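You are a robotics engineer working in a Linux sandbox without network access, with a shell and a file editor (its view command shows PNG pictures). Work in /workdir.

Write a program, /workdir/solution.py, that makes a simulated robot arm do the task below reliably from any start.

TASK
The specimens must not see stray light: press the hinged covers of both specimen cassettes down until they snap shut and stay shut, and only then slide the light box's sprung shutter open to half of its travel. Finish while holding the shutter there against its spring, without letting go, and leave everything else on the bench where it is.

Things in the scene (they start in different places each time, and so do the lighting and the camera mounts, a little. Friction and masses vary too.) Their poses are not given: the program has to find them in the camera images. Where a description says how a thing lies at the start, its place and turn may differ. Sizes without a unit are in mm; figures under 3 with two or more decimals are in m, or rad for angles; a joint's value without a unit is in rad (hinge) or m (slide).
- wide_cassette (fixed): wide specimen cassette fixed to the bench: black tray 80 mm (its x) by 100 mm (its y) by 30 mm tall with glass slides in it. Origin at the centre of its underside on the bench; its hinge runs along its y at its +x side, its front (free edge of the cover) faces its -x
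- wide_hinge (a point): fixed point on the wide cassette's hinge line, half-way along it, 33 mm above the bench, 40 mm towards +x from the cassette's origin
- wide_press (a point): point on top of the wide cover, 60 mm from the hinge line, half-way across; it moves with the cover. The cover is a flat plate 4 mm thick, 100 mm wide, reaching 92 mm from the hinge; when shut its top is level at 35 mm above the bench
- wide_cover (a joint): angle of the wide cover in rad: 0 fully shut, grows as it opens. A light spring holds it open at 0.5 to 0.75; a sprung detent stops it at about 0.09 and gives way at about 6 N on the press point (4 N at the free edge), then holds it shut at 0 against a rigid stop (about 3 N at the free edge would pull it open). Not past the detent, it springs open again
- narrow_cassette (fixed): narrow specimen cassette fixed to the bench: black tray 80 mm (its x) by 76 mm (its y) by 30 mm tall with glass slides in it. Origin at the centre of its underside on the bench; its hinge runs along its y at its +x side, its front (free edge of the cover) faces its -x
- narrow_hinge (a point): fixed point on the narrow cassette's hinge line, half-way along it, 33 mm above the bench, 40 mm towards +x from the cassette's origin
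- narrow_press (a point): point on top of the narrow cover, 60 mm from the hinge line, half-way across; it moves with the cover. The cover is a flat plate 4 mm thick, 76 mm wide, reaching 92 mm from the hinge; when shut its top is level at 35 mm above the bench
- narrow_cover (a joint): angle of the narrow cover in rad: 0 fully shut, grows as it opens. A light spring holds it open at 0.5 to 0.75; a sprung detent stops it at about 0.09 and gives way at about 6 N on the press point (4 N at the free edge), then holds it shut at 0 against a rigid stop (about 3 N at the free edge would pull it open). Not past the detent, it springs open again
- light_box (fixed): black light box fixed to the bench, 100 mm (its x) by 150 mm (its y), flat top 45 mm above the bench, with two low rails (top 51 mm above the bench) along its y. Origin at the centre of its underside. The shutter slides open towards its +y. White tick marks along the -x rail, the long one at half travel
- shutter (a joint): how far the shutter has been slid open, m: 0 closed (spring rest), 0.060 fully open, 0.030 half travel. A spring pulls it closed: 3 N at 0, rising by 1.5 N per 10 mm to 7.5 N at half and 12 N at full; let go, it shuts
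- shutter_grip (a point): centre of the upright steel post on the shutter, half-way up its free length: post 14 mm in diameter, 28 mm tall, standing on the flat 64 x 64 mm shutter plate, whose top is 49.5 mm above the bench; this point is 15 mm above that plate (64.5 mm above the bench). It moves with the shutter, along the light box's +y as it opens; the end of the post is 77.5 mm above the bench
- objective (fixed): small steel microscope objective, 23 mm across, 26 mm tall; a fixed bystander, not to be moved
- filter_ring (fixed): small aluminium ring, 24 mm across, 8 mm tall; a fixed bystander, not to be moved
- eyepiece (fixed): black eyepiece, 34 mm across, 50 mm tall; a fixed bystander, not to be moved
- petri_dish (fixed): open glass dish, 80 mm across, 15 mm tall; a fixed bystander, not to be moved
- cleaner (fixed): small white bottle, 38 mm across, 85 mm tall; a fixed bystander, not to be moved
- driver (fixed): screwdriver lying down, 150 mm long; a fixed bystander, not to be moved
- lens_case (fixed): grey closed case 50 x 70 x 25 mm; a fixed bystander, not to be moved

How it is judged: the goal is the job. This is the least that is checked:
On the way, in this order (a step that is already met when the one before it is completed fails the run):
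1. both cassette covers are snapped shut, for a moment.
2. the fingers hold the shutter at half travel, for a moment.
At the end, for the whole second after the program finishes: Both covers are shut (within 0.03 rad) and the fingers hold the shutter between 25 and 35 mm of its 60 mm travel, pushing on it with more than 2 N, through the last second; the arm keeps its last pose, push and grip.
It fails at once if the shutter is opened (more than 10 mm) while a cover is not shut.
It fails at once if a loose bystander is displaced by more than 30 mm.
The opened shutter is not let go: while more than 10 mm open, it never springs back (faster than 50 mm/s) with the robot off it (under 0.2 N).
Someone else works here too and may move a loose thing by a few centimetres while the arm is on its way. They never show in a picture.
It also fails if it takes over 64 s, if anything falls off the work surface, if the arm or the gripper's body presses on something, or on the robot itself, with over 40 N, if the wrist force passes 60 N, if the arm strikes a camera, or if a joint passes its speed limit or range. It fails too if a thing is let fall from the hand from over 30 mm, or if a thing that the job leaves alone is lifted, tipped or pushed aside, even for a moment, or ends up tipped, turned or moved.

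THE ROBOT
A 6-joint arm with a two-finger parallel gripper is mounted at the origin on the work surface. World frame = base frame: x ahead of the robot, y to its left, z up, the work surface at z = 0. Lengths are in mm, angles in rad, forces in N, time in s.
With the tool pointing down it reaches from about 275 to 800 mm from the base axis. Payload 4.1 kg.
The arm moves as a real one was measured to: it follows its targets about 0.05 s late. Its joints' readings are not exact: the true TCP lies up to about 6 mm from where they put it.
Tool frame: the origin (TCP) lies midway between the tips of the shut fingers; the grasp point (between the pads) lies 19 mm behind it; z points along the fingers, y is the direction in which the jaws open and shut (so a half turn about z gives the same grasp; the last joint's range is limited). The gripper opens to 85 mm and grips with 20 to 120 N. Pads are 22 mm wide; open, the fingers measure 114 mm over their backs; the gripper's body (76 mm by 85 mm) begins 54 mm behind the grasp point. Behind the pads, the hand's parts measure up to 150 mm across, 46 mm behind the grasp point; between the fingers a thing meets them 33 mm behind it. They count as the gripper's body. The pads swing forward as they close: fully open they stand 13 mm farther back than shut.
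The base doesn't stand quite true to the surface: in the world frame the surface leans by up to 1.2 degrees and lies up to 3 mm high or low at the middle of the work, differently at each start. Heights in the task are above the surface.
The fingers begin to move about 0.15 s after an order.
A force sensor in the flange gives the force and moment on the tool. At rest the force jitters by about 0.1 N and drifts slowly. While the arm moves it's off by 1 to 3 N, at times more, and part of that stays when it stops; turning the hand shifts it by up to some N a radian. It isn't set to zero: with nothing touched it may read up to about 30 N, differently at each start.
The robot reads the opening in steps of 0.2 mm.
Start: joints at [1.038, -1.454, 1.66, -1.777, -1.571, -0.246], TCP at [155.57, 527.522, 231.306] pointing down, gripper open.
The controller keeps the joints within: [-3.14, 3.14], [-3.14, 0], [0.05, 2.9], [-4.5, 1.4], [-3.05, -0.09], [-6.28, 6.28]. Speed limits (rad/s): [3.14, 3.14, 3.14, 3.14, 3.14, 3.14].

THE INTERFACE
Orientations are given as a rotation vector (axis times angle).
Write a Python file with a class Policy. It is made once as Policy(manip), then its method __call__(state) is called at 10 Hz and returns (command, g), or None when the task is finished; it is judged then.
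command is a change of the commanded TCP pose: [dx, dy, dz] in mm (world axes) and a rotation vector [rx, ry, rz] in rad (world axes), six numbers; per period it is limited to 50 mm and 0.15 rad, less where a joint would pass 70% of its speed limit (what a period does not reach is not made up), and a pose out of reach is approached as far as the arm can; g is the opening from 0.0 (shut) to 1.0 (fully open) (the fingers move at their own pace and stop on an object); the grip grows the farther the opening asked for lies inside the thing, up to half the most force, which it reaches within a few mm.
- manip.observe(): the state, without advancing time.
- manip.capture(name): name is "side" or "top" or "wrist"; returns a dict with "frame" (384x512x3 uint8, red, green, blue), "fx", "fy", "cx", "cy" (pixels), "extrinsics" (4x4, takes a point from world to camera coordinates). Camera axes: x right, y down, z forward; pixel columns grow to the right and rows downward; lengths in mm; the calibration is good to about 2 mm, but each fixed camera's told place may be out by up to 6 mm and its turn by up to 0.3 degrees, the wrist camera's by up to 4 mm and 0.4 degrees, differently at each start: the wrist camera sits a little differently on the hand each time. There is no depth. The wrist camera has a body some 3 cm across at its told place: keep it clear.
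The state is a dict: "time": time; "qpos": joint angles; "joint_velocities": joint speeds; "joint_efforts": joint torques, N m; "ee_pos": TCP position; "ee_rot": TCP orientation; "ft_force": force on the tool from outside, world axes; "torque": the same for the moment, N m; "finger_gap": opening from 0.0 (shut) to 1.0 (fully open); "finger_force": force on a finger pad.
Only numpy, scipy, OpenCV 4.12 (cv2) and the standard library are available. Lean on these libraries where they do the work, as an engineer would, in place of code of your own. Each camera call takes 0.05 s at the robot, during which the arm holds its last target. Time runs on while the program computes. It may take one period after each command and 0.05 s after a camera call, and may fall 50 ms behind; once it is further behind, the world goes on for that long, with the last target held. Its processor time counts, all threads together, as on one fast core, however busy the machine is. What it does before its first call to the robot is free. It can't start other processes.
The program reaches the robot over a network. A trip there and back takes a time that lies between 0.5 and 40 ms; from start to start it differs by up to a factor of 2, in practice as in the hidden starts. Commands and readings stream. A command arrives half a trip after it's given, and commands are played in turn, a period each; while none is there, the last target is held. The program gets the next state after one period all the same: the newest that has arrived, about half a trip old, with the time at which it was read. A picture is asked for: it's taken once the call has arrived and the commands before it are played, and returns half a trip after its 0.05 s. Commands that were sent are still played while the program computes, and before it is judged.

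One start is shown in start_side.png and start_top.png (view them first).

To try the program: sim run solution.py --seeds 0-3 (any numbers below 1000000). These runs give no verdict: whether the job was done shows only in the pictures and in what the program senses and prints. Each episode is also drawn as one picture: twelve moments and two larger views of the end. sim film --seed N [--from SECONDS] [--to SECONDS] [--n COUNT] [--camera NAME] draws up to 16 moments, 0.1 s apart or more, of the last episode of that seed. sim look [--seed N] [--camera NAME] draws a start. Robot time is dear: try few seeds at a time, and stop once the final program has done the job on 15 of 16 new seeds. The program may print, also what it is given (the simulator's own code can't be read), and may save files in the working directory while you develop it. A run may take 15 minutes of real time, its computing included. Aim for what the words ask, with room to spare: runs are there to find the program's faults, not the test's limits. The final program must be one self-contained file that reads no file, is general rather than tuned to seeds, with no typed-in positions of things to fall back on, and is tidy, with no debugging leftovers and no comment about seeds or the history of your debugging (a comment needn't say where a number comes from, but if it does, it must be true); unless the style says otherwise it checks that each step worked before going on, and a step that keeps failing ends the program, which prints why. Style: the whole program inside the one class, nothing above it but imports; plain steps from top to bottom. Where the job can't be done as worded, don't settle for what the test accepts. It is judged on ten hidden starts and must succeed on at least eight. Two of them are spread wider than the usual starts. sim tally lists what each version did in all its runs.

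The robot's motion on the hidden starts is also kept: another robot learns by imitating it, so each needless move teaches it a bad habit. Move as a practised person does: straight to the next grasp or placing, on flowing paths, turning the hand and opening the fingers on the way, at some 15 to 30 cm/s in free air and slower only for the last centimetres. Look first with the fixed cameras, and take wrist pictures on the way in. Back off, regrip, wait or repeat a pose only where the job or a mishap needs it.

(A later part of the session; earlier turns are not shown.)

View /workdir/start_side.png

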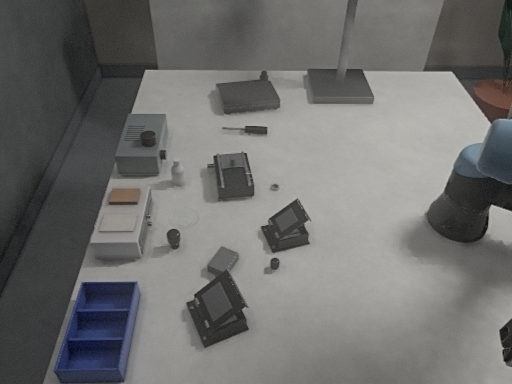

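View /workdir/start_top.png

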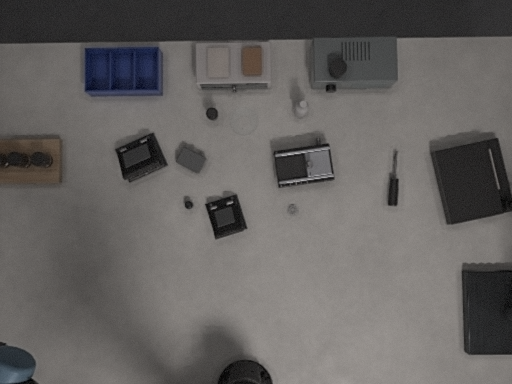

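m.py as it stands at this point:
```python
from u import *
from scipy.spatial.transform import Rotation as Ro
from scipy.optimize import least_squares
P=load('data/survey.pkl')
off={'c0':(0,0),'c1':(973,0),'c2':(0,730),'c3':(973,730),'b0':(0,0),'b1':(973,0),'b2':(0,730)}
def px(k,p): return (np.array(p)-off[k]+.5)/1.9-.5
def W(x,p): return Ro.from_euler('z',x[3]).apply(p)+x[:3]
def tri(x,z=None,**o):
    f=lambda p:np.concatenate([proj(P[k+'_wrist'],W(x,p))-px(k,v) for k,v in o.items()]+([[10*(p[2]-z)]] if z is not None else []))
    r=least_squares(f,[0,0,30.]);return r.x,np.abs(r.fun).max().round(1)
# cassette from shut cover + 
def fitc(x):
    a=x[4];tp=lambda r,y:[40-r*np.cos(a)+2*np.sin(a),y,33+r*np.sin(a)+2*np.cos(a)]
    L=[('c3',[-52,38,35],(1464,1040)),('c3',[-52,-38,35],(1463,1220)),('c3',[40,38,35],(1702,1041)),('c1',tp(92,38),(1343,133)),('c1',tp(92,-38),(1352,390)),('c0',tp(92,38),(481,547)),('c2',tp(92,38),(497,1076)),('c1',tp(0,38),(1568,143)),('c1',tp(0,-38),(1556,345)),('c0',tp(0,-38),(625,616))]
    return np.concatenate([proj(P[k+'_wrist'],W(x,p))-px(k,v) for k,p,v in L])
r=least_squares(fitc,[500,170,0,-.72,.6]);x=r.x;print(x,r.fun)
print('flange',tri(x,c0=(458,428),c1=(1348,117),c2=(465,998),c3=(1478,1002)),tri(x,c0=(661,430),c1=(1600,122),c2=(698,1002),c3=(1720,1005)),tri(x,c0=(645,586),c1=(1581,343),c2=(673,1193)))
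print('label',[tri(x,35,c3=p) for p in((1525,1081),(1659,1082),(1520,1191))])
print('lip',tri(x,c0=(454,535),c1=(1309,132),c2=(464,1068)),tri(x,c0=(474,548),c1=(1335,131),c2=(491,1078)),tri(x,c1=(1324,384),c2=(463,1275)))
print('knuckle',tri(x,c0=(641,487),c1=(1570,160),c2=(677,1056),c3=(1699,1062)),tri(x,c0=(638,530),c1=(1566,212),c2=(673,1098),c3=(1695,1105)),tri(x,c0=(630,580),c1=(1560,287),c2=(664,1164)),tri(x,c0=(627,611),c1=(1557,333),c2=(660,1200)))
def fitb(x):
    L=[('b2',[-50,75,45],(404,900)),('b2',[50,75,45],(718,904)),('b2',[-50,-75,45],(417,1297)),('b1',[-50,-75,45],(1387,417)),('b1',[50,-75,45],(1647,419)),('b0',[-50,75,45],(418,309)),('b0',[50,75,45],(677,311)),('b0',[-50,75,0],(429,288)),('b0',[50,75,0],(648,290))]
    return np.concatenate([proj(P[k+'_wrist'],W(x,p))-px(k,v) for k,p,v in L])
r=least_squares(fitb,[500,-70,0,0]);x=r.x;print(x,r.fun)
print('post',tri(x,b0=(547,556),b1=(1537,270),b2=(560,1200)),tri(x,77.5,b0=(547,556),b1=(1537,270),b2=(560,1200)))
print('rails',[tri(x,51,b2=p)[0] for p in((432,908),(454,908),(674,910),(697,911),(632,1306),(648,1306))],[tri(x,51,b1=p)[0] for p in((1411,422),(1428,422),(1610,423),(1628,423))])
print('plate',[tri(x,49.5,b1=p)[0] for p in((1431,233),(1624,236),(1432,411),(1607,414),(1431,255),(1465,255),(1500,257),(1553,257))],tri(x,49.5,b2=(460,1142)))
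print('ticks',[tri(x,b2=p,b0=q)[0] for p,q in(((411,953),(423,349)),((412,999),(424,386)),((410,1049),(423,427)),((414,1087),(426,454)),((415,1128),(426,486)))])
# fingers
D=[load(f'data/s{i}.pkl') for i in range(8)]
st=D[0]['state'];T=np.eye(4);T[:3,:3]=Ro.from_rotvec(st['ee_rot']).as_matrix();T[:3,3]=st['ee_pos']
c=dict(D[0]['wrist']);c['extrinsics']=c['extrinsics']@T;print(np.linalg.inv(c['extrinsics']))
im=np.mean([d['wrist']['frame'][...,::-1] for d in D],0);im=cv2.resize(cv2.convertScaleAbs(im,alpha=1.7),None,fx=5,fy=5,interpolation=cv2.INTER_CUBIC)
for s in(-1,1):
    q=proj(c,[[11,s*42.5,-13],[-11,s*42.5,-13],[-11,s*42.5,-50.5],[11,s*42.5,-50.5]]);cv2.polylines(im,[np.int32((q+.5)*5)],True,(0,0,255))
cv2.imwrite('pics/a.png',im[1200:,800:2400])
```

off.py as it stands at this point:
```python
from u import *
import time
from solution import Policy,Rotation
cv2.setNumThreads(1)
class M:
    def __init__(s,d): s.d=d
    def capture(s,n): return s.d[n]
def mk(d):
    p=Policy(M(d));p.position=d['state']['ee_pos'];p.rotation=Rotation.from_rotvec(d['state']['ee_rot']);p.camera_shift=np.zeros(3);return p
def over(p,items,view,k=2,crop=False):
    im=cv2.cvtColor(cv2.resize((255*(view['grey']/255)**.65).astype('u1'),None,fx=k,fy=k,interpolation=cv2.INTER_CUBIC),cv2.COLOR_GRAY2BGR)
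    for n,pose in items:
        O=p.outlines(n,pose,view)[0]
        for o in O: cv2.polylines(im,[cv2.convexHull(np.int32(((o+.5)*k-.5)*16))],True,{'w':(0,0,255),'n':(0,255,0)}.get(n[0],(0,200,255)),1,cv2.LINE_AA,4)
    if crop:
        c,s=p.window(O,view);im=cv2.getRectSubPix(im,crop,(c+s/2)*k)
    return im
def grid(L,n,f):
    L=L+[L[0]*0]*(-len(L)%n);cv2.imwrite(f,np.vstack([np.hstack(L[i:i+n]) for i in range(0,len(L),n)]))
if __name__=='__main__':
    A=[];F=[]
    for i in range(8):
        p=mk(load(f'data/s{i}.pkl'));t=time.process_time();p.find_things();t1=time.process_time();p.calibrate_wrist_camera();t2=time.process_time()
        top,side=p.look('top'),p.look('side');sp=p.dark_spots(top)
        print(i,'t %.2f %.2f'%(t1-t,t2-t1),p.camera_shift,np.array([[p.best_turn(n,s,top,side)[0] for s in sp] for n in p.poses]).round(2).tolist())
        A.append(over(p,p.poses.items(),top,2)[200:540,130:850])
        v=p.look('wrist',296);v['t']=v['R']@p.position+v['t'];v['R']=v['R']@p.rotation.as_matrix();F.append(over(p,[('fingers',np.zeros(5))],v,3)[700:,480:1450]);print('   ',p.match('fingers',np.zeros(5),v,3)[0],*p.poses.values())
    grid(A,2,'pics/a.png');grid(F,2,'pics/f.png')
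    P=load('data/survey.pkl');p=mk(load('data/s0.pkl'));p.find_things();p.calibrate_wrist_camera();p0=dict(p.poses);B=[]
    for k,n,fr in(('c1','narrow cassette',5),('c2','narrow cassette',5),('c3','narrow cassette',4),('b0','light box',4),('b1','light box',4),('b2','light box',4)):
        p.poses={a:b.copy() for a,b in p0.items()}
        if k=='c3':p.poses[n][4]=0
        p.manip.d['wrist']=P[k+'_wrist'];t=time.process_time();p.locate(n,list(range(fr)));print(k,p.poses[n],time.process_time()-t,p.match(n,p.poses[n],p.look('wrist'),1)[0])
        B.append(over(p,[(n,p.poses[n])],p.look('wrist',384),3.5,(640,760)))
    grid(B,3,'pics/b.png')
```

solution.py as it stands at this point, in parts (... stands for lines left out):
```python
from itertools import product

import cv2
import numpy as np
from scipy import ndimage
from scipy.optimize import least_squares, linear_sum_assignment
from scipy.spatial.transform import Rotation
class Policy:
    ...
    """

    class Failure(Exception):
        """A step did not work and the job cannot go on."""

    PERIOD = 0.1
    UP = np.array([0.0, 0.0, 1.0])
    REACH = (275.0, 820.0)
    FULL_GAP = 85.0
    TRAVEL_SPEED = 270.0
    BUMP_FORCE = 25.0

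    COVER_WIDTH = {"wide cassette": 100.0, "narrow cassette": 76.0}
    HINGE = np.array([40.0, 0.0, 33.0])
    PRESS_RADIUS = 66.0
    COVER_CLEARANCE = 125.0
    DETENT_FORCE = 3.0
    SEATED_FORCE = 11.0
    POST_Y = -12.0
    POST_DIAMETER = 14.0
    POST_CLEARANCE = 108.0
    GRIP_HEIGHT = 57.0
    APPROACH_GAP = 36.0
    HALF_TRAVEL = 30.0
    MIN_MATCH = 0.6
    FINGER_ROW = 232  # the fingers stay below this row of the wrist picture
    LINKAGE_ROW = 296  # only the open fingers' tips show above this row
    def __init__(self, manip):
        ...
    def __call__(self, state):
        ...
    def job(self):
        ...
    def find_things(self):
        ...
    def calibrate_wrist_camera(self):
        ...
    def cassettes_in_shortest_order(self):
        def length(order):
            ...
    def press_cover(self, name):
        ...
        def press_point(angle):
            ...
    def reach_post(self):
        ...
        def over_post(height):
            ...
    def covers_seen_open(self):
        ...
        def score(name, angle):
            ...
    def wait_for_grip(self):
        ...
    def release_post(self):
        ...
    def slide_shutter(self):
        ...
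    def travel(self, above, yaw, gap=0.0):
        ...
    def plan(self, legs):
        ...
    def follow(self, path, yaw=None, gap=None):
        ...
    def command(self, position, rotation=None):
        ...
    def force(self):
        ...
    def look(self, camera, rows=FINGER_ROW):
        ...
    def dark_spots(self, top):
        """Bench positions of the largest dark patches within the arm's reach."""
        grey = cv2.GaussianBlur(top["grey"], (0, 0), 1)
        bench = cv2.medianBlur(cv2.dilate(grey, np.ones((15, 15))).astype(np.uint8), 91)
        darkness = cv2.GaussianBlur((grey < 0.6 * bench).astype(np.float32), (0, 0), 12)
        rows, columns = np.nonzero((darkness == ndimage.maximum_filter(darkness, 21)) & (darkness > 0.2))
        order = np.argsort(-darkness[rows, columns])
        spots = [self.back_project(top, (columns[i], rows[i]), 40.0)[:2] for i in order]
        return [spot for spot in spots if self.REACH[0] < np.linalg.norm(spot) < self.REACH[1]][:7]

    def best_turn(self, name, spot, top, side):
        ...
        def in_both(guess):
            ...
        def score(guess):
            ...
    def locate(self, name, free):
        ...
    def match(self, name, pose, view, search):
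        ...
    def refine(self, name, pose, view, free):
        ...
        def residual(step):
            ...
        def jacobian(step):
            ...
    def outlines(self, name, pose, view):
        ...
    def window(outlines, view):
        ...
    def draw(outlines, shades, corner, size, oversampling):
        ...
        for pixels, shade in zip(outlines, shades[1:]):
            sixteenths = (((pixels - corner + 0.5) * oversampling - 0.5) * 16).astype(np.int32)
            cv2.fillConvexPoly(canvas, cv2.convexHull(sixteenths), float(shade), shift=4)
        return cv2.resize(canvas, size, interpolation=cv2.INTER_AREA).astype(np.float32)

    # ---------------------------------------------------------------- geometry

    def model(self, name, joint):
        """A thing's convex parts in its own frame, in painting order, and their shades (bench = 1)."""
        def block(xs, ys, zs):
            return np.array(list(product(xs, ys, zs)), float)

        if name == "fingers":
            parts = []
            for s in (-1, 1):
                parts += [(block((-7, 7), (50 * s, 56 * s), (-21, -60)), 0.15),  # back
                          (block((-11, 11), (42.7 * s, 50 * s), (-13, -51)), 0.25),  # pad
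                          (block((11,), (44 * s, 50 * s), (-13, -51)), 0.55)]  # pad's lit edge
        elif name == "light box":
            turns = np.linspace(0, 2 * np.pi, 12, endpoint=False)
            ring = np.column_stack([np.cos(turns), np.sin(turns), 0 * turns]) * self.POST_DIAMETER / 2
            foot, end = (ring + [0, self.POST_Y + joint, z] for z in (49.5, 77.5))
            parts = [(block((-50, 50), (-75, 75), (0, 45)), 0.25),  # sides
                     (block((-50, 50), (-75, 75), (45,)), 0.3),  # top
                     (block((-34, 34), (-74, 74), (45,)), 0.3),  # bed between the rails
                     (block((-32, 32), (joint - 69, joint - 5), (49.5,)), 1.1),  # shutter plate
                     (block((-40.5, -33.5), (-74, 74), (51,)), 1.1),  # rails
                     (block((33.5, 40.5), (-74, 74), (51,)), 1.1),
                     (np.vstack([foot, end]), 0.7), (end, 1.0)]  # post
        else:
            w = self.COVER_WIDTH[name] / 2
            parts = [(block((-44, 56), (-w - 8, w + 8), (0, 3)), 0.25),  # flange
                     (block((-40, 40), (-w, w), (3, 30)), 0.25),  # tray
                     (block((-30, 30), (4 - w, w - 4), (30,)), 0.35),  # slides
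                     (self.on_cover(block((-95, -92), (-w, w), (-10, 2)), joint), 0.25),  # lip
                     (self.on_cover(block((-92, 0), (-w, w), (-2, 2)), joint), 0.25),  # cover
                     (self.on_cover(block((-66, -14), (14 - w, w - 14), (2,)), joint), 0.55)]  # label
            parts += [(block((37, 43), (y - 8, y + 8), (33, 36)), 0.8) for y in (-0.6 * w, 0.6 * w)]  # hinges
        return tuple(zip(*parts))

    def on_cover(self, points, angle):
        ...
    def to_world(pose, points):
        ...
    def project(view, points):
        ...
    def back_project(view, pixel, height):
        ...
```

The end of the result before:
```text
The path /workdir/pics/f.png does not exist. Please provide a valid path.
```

```bash
cd /workdir; cat > sp.py <<'E'
from off import *
from scipy import ndimage
A=[]
for i in range(8):
    p=mk(load(f'data/s{i}.pkl'));top=p.look('top')
    grey = cv2.GaussianBlur(top["grey"], (0, 0), 1)
    bench = cv2.medianBlur(cv2.dilate(grey, np.ones((15, 15))).astype(np.uint8), 91)
    m=(grey < 0.6 * bench).astype(np.float32);d = cv2.GaussianBlur(m, (0, 0), 12)
    r,c=np.nonzero((d == ndimage.maximum_filter(d, 21)) & (d > 0.2))
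    S=[(p.back_project(top,(b,a),40)[:2],d[a,b]) for a,b in zip(r,c)]
    print(i,[(int(s[0]),int(s[1]),round(float(v),2)) for s,v in S if 275<np.linalg.norm(s)<820]);A.append((m*255).astype('u1'))
grid(A,3,'pics/a.png')
E
python3 sp.py
```

View /workdir/pics/a.png

```text
0 [(716, 302, 0.31), (590, -295, 0.81), (550, -601, 0.99), (506, -33, 0.63), (505, 160, 0.75), (479, -443, 0.24), (273, -621, 0.75), (145, -615, 0.76), (57, 619, 0.87)]
1 [(686, 291, 0.38), (567, -71, 0.79), (542, -599, 0.99), (502, 213, 0.76), (462, -296, 0.65), (264, -618, 0.79), (140, -614, 0.79), (101, 604, 0.63)]
2 [(621, 508, 0.39), (610, 247, 0.83), (476, -314, 0.74), (463, 59, 0.64), (268, -617, 0.76), (147, -614, 0.74), (39, 613, 0.8)]
3 [(808, -28, 0.4), (607, -347, 0.65), (520, 272, 0.65), (537, -602, 0.98), (501, -89, 0.56), (394, -433, 0.25), (264, -618, 0.76), (145, -617, 0.75), (3, 644, 0.8)]
4 [(670, 294, 0.34), (631, -142, 0.7), (537, 109, 0.64), (533, 248, 0.81), (543, -595, 0.99), (511, -396, 0.26), (275, -618, 0.79), (122, 627, 0.57), (135, -612, 0.73), (37, 587, 0.64)]
5 [(543, -605, 0.99), (522, -236, 0.81), (480, -382, 0.25), (484, 237, 0.43), (475, 354, 0.57), (458, 90, 0.78), (262, -610, 0.77), (145, -610, 0.75), (96, 611, 0.77), (47, 594, 0.76)]
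6 [(546, -603, 0.99), (520, 366, 0.61), (504, -421, 0.23), (493, 83, 0.72), (478, -273, 0.8), (275, -630, 0.82), (143, -624, 0.76), (82, 624, 0.67)]
7 [(802, -7, 0.52), (680, 229, 0.45), (586, 56, 0.65), (542, -596, 0.99), (489, -133, 0.52), (465, 170, 0.55), (480, -383, 0.24), (269, -612, 0.75), (144, -612, 0.73), (39, 630, 0.63)]
```

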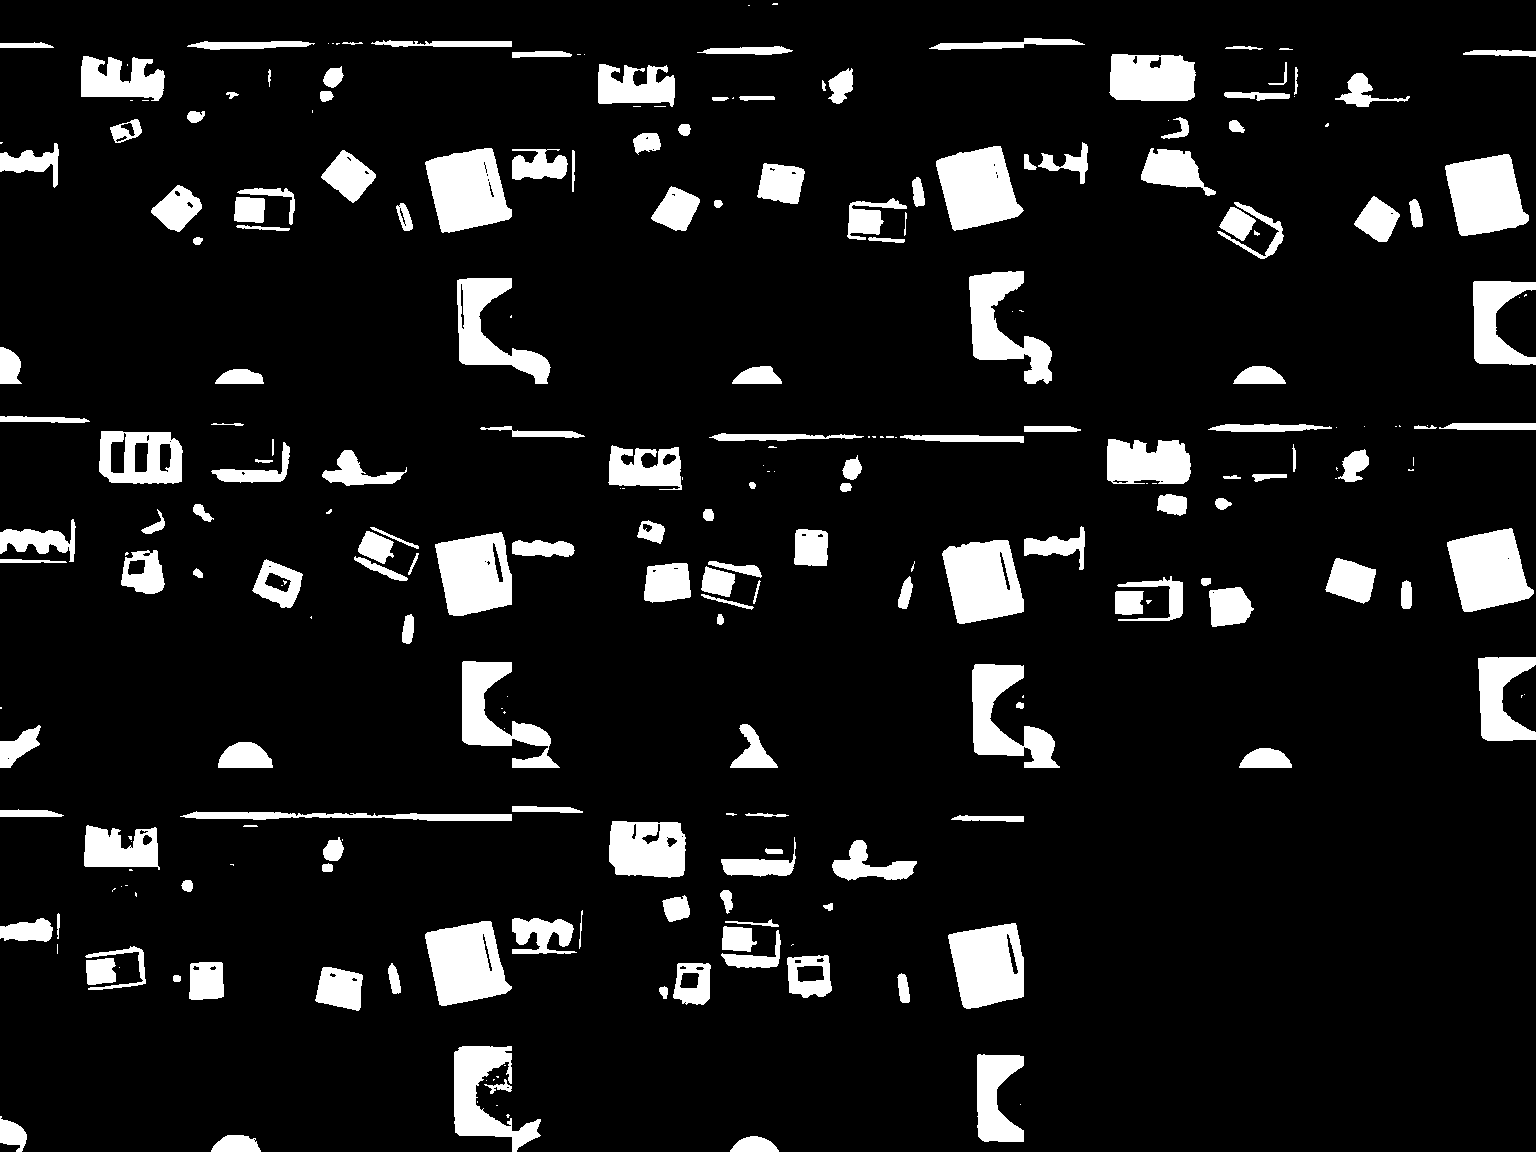

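```bash
cd /workdir; python3 - <<'E'
s=open('solution.py').read()
s=s.replace('''        order = np.argsort(-darkness[rows, columns])
        spots = [self.back_project(top, (columns[i], rows[i]), 40.0)[:2] for i in order]
''','''        spots = [self.back_project(top, pixel, 40.0)[:2] for pixel in zip(columns, rows)]
''').replace("self.REACH[1]][:7]","self.REACH[1]]").replace("darkness > 0.2","darkness > 0.3").replace("of the largest dark","of the sizeable dark").replace("(275.0, 820.0)","(275.0, 800.0)")
s=s.replace("(49.5,)), 1.1)","(49.5,)), 0.95)").replace("(51,)), 1.1)","(51,)), 1.0)")
s=s.replace("from itertools","from functools import lru_cache\nfrom itertools").replace("    def model(","    @lru_cache(maxsize=16)\n    def model(")
open('solution.py','w').write(s)
E
export OMP_NUM_THREADS=1 OPENBLAS_NUM_THREADS=1; python3 off.py
```

View /workdir/pics/b.png

View /workdir/pics/f.png

```text
0 t 0.59 0.02 [ 2.1   2.03 -0.56] [[0.48, 0.9, 0.65, 0.76, 0.6, 0.68, 0.44], [0.56, 0.77, 0.65, 0.91, 0.6, 0.6, 0.44], [0.55, 0.67, 0.84, 0.66, 0.52, 0.48, 0.4]]
    0.8531081080436707 [ 590.1  -297.74    0.     -0.72    0.62] [505.76 168.92   0.    -0.72   0.62] [501.39 -67.32   0.    -0.07   0.  ]
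1 t 0.63 0.02 [-1.78  1.83 -1.86] [[0.46, 0.92, 0.78, 0.67, 0.63, 0.65, 0.44], [0.54, 0.79, 0.93, 0.68, 0.62, 0.6, 0.38], [0.5, 0.65, 0.67, 0.82, 0.51, 0.46, 0.37]]
    0.8949437737464905 [561.74 -69.07   0.    -0.19   0.62] [499.92 218.7    0.    -0.45   0.62] [ 456.41 -330.61    0.     -0.07    0.  ]
2 t 0.56 0.02 [ 1.24  3.26 -0.31] [[0.9, 0.77, 0.69, 0.57, 0.59, 0.41], [0.75, 0.86, 0.7, 0.59, 0.55, 0.4], [0.55, 0.64, 0.86, 0.49, 0.45, 0.36]]
    0.9213060140609741 [613.46 264.41   0.    -0.07   0.62] [ 473.75 -319.72    0.     -0.59    0.62] [445.48  32.98   0.    -0.52   0.  ]
3 t 0.60 0.02 [ 0.93  0.37 -2.71] [[0.67, 0.71, 0.89, 0.62, 0.67, 0.19], [0.65, 0.86, 0.77, 0.63, 0.64, 0.21], [0.76, 0.58, 0.65, 0.54, 0.51, 0.23]]
    0.9263089299201965 [506.7  -81.09   0.    -0.33   0.62] [538.91 295.22   0.     0.14   0.62] [ 597.67 -376.56    0.     -0.38    0.  ]
4 t 0.79 0.02 [ 1.03 -2.22  2.2 ] [[0.5, 0.75, 0.57, 0.83, 0.64, 0.35, 0.62, 0.41], [0.59, 0.91, 0.61, 0.77, 0.6, 0.29, 0.58, 0.39], [0.56, 0.69, 0.78, 0.54, 0.45, 0.31, 0.46, 0.36]]
    0.8199018239974976 [530.56 254.11   0.     0.12   0.62] [ 631.11 -145.32    0.     -0.07    0.62] [527.47  77.15  -0.    -0.19   0.  ]
5 t 0.72 0.02 [ 1.67 -2.75 -0.44] [[0.89, 0.39, 0.51, 0.78, 0.58, 0.63, 0.43, 0.42], [0.79, 0.25, 0.51, 0.88, 0.58, 0.58, 0.43, 0.43], [0.62, 0.65, 0.77, 0.61, 0.52, 0.49, 0.37, 0.38]]
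    0.8412922024726868 [ 517.14 -239.44    0.     -0.33    0.62] [453.17  98.58   0.     0.14   0.62] [472.77 320.51   0.     0.     0.  ]
6 t 0.53 0.03 [ 2.09  0.87 -3.81] [[0.59, 0.76, 0.87, 0.62, 0.63, 0.44], [0.61, 0.91, 0.78, 0.58, 0.58, 0.44], [0.84, 0.57, 0.67, 0.47, 0.46, 0.41]]
    0.9329619407653809 [ 473.28 -279.33    0.     -0.19    0.62] [490.87  85.95   0.     0.07   0.62] [523.19 332.03   0.     0.12   0.  ]
7 t 0.60 0.02 [-0.23  0.32 -1.91] [[0.51, 0.61, 0.86, 0.68, 0.61, 0.66, 0.34], [0.6, 0.61, 0.71, 0.84, 0.61, 0.64, 0.35], [0.55, 0.77, 0.57, 0.52, 0.54, 0.47, 0.35]]
    0.9472411274909973 [ 505.86 -138.33    0.      0.07    0.62] [478.36 178.72   0.     0.     0.62] [598.03  24.92   0.    -0.07   0.  ]
c1 [502.09 162.79   5.42  -0.72   0.58] 0.048431564999999566 0.8827415108680725
c2 [501.05 164.01   8.67  -0.73   0.64] 0.031485655999999196 0.8663465976715088
c3 [501.51 163.5    6.81  -0.73   0.  ] 0.026288974999999937 0.8506112694740295
b0 [495.65 -71.89   2.32  -0.08   0.  ] 0.024741667999998995 0.8597038984298706
b1 [495.98 -71.96   1.88  -0.07   0.  ] 0.053916839000001104 0.9034124612808228
b2 [496.2  -71.83   2.29  -0.07   0.  ] 0.031180874999998665 0.9241310954093933
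```

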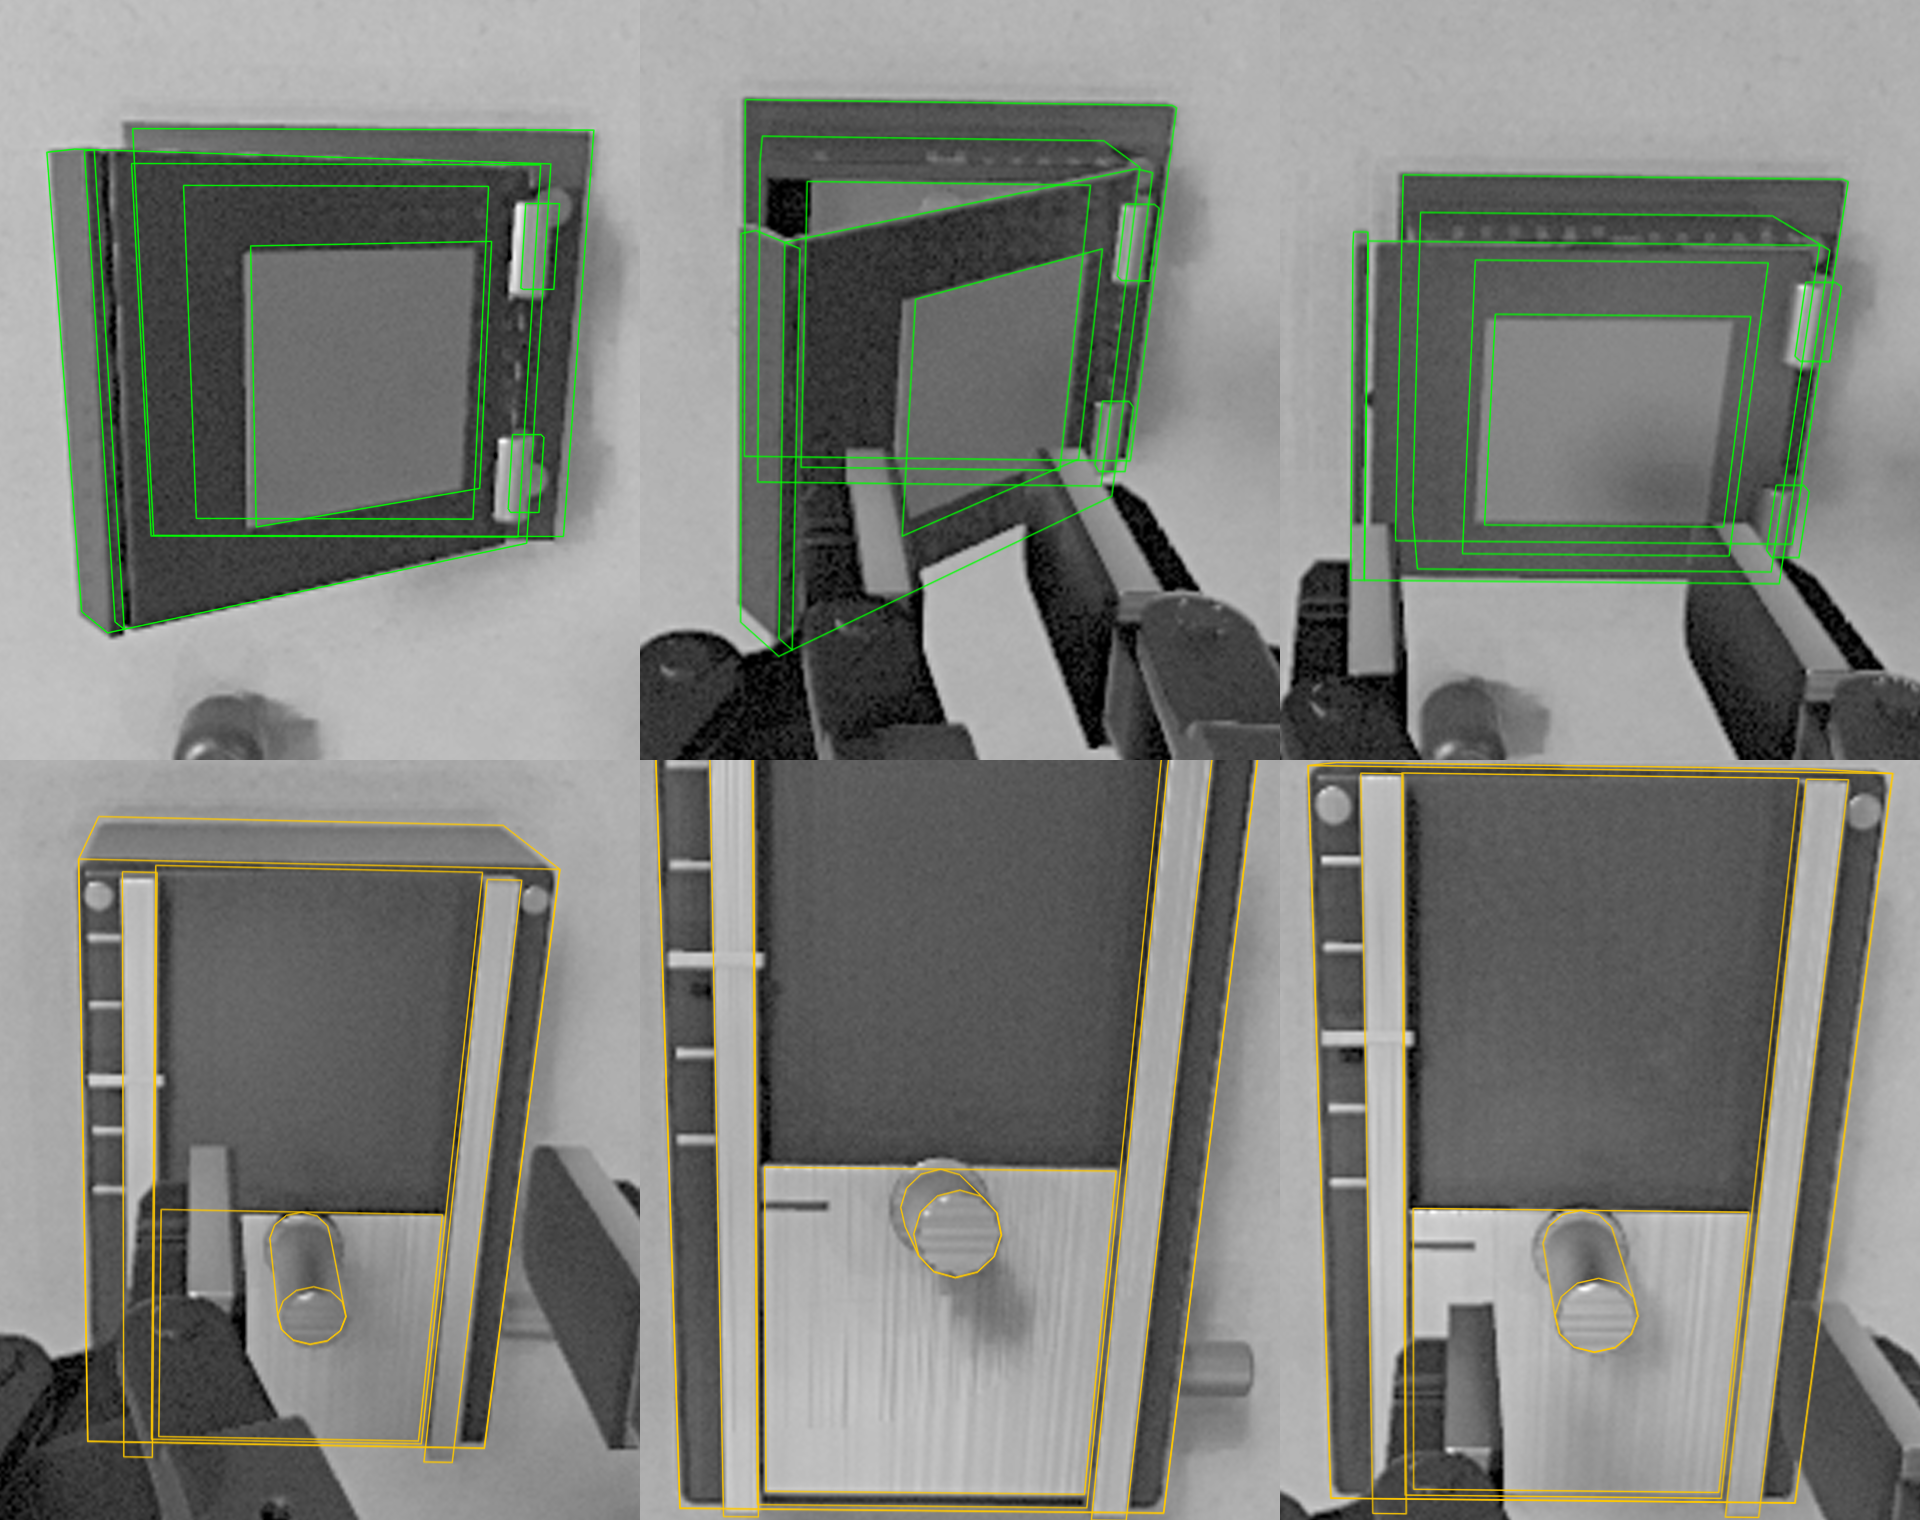

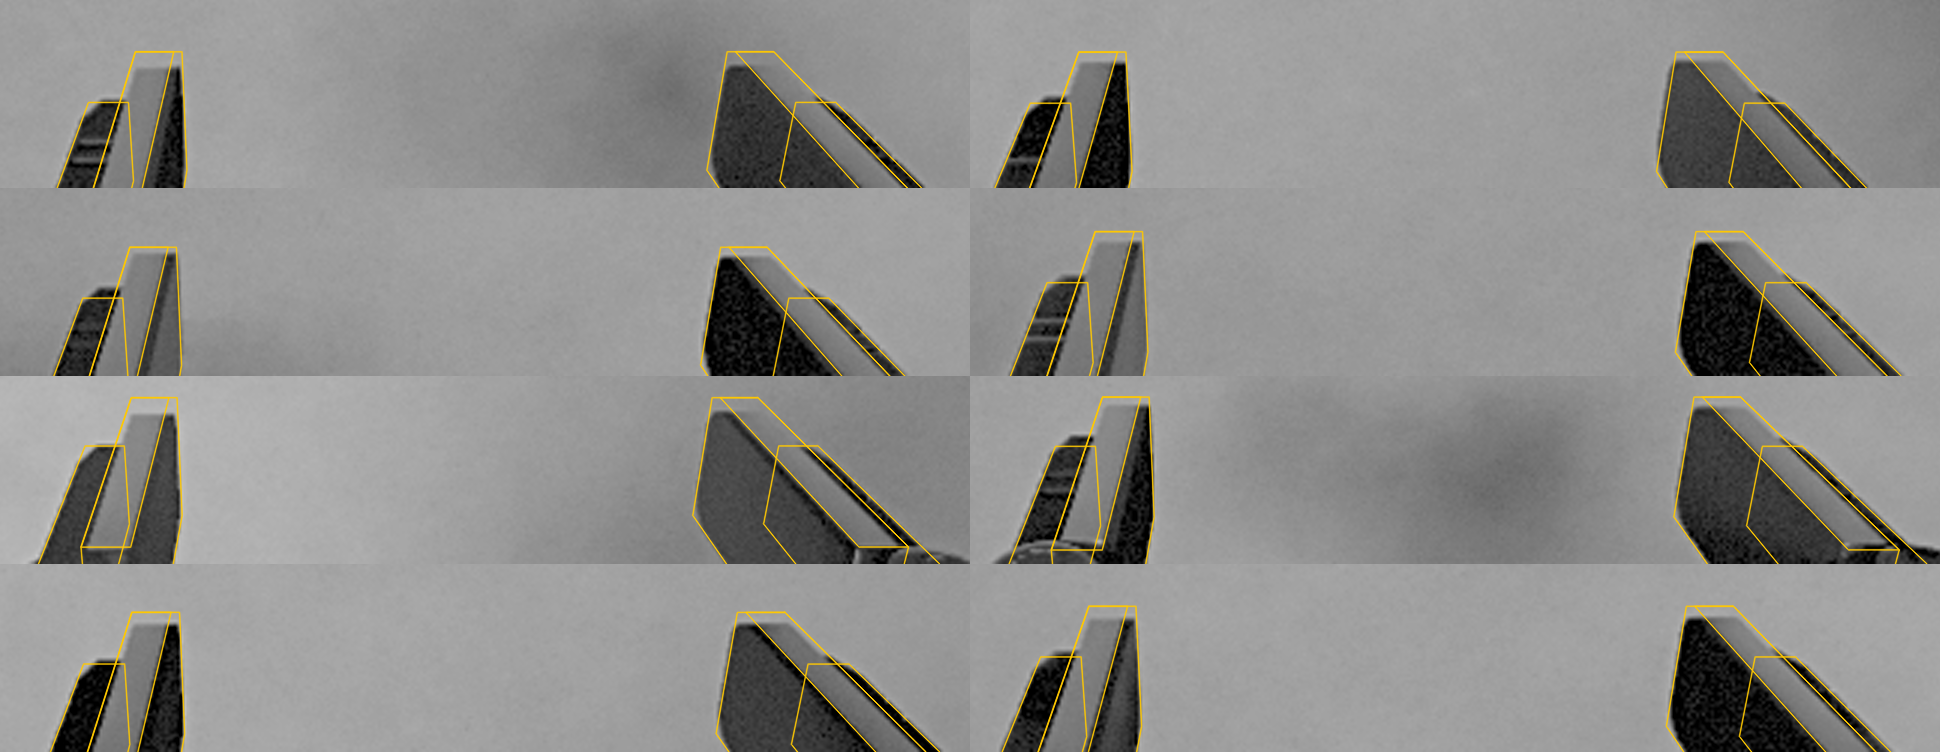

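```bash
cd /workdir; cat > dims.py <<'E'
from off import *
from itertools import product
from scipy.optimize import least_squares
block=lambda *a:np.array(list(product(*a)),float)
def fing(p,d,j):
    parts=[]
    for s in(-1,1):
        pad=(42.7*s,d[0]*s)
        parts+=[(np.vstack([block((-d[1],d[1]),(50*s,d[2]*s),(d[3],)),block((-d[1],d[1]),(50*s,d[4]*s),(d[3]-5,-60))]),.15),
          (np.vstack([block((-11,11),pad,(d[5],-51)),block((-d[6],d[6]),pad,(-13,))]),.25),
          (block((11,),(d[7]*s,d[0]*s),(d[5],-51)),.55)]
    return tuple(zip(*parts))
def cas(p,d,j,w=38):
    parts = [(block((d[0],d[1]), (-w - d[2], w + d[2]), (0, 3)), 0.25),(block((-40, 40), (-w, w), (3, 30)), 0.25),(block((-30, 30), (4 - w, w - 4), (30,)), 0.35),
     (p.on_cover(block((d[3], d[3]+3), (-w, w), (d[4], 2)), j), 0.25),(p.on_cover(block((d[3]+3, 0), (-w, w), (-2, 2)), j), 0.25),(p.on_cover(block((d[5],d[6]), (d[7] - w, w - d[7]), (2,)), j), 0.55)]
    parts += [(block((37, 43), (y - 8, y + 8), (33, 36)), 0.8) for y in (-w+d[8], w-d[8])]
    return tuple(zip(*parts))
def joint(p,f,d,items,names):
    # items: [name,pose,view,free]
    d=np.array(d,float);U=np.diag([1,1,2,.015,.02])
    for it in range(8):
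        def setd(d): p.model=lambda n,j:f(p,d,j,*([p.COVER_WIDTH[n]/2] if n in p.COVER_WIDTH else []))
        H=np.eye(len(d))*300;g=np.zeros(len(d));tot=0
        for I in items:
            n,pose,v,fr=I;setd(d);I[1]=pose=p.refine(n,pose,v,fr)
            O=p.outlines(n,pose,v)[0];c,s=p.window(O,v);patch=cv2.getRectSubPix(v['grey'],s,c+(s-1)/2);k=len(O)+1
            L=p.draw(O,range(k),c,s,1).astype(int).ravel();sh=np.bincount(L,patch.ravel(),k)/np.bincount(L,minlength=k).clip(1)
            def res(dd,q): setd(dd);return cv2.GaussianBlur(p.draw(p.outlines(n,q,v)[0],sh,c,s,3)-patch,(0,0),1).ravel()
            r=res(d,pose);w=(1+(r/8)**2)**-.25
            Jd=np.array([res(d+e*.4,pose)-res(d-e*.4,pose) for e in np.eye(len(d))]).T/.8*w[:,None];Jp=np.array([res(d,pose+U[i]*.4)-res(d,pose-U[i]*.4) for i in fr]).T/.8*w[:,None]
            Jd-=Jp@np.linalg.lstsq(Jp,Jd,rcond=None)[0];H+=Jd.T@Jd;g+=Jd.T@(r*w);tot+=np.abs(r).mean()
        d-=np.linalg.solve(H,g).clip(-1.5,1.5);print(d,tot)
    setd(d)
    return d
if __name__=='__main__':
    I=[]
    for i in range(8):
        p=mk(load(f'data/s{i}.pkl'));v=p.look('wrist',290);v['t']=v['R']@p.position+v['t'];v['R']=v['R']@p.rotation.as_matrix();I.append(['fingers',p.match('fingers',np.zeros(5),v,16)[1],v,[0,1,2]])
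    joint(p,fing,[50,7,53,-20,56,-16,8,44],I,0);print(np.array([i[1] for i in I]))
    grid([over(p,[i[:2]],i[2],3)[700:,480:1450] for i in I],2,'pics/f.png')
    sh=I[0][2]['R']@I[0][1][:3]
    P=load('data/survey.pkl');p=mk(load('data/s0.pkl'));p.camera_shift=sh;I=[]
    for k in('c1','c2','c3'):
        p.manip.d['wrist']=P[k+'_wrist'];I.append(['narrow cassette',np.array([499.5,165.5,7,-.73,0 if k=='c3' else .62]),p.look('wrist',240),[0,1,3] if k=='c3' else [0,1,3,4]])
    joint(p,cas,[-41.5,58.5,8,-92,-10,-66,-15,14,15],I,0);print(np.array([i[1] for i in I]))
    grid([over(p,[i[:2]],i[2],3.5,(640,600)) for i in I],3,'pics/b.png')
E
python3 dims.py
```

View /workdir/pics/f.png

```text
[ 49.23   7.37  53.48 -20.55  55.65 -16.59   8.29  44.14] 73.07933
[ 48.97   7.42  53.55 -20.7   55.54 -16.97   8.32  44.15] 67.79079
[ 48.92   7.49  53.58 -20.79  55.49 -17.03   8.35  44.15] 67.127396
[ 48.88   7.51  53.6  -20.83  55.47 -17.07   8.3   44.14] 67.03463
[ 48.89   7.55  53.6  -20.92  55.45 -17.08   8.3   44.16] 66.9147
[ 48.88   7.56  53.57 -20.93  55.44 -17.11   8.31  44.15] 66.86002
[ 48.89   7.55  53.6  -20.9   55.45 -17.1    8.28  44.16] 67.00359
[ 48.91   7.55  53.6  -20.9   55.47 -17.09   8.24  44.18] 66.992744
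[[-1.42  1.98 -1.47  0.    0.  ]
 [-0.75 -1.94 -1.95  0.    0.  ]
 [-2.43  1.03 -1.33  0.    0.  ]
 [ 0.9   0.69 -2.95  0.    0.  ]
 [ 1.63  0.82  2.72  0.    0.  ]
 [ 3.03  1.55  0.42  0.    0.  ]
 [ 0.75  1.89 -3.96  0.    0.  ]
 [ 0.69 -0.46 -2.35  0.    0.  ]]
[-42.07  58.78   8.26 -91.92  -9.51 -64.99 -15.19  14.63  15.03] 26.299599
[-42.26  59.01   8.43 -91.85  -9.3  -64.83 -15.16  14.73  14.99] 24.785866
[-42.3   59.17   8.49 -91.82  -9.25 -64.78 -15.14  14.74  14.99] 24.622482
[-42.32  59.3    8.53 -91.76  -9.3  -64.73 -15.1   14.74  15.01] 24.590958
[-42.37  59.38   8.55 -91.77  -9.4  -64.72 -15.1   14.73  15.02] 24.749388
[-42.39  59.46   8.56 -91.75  -9.39 -64.73 -15.11  14.72  15.03] 24.726131
[-42.39  59.54   8.57 -91.76  -9.3  -64.71 -15.13  14.73  15.03] 24.618303
[-42.4   59.62   8.57 -91.78  -9.25 -64.72 -15.14  14.74  15.01] 24.701546
[[499.66 164.21   7.    -0.73   0.58]
 [499.35 164.2    7.    -0.73   0.61]
 [499.16 164.87   7.    -0.73   0.  ]]
```

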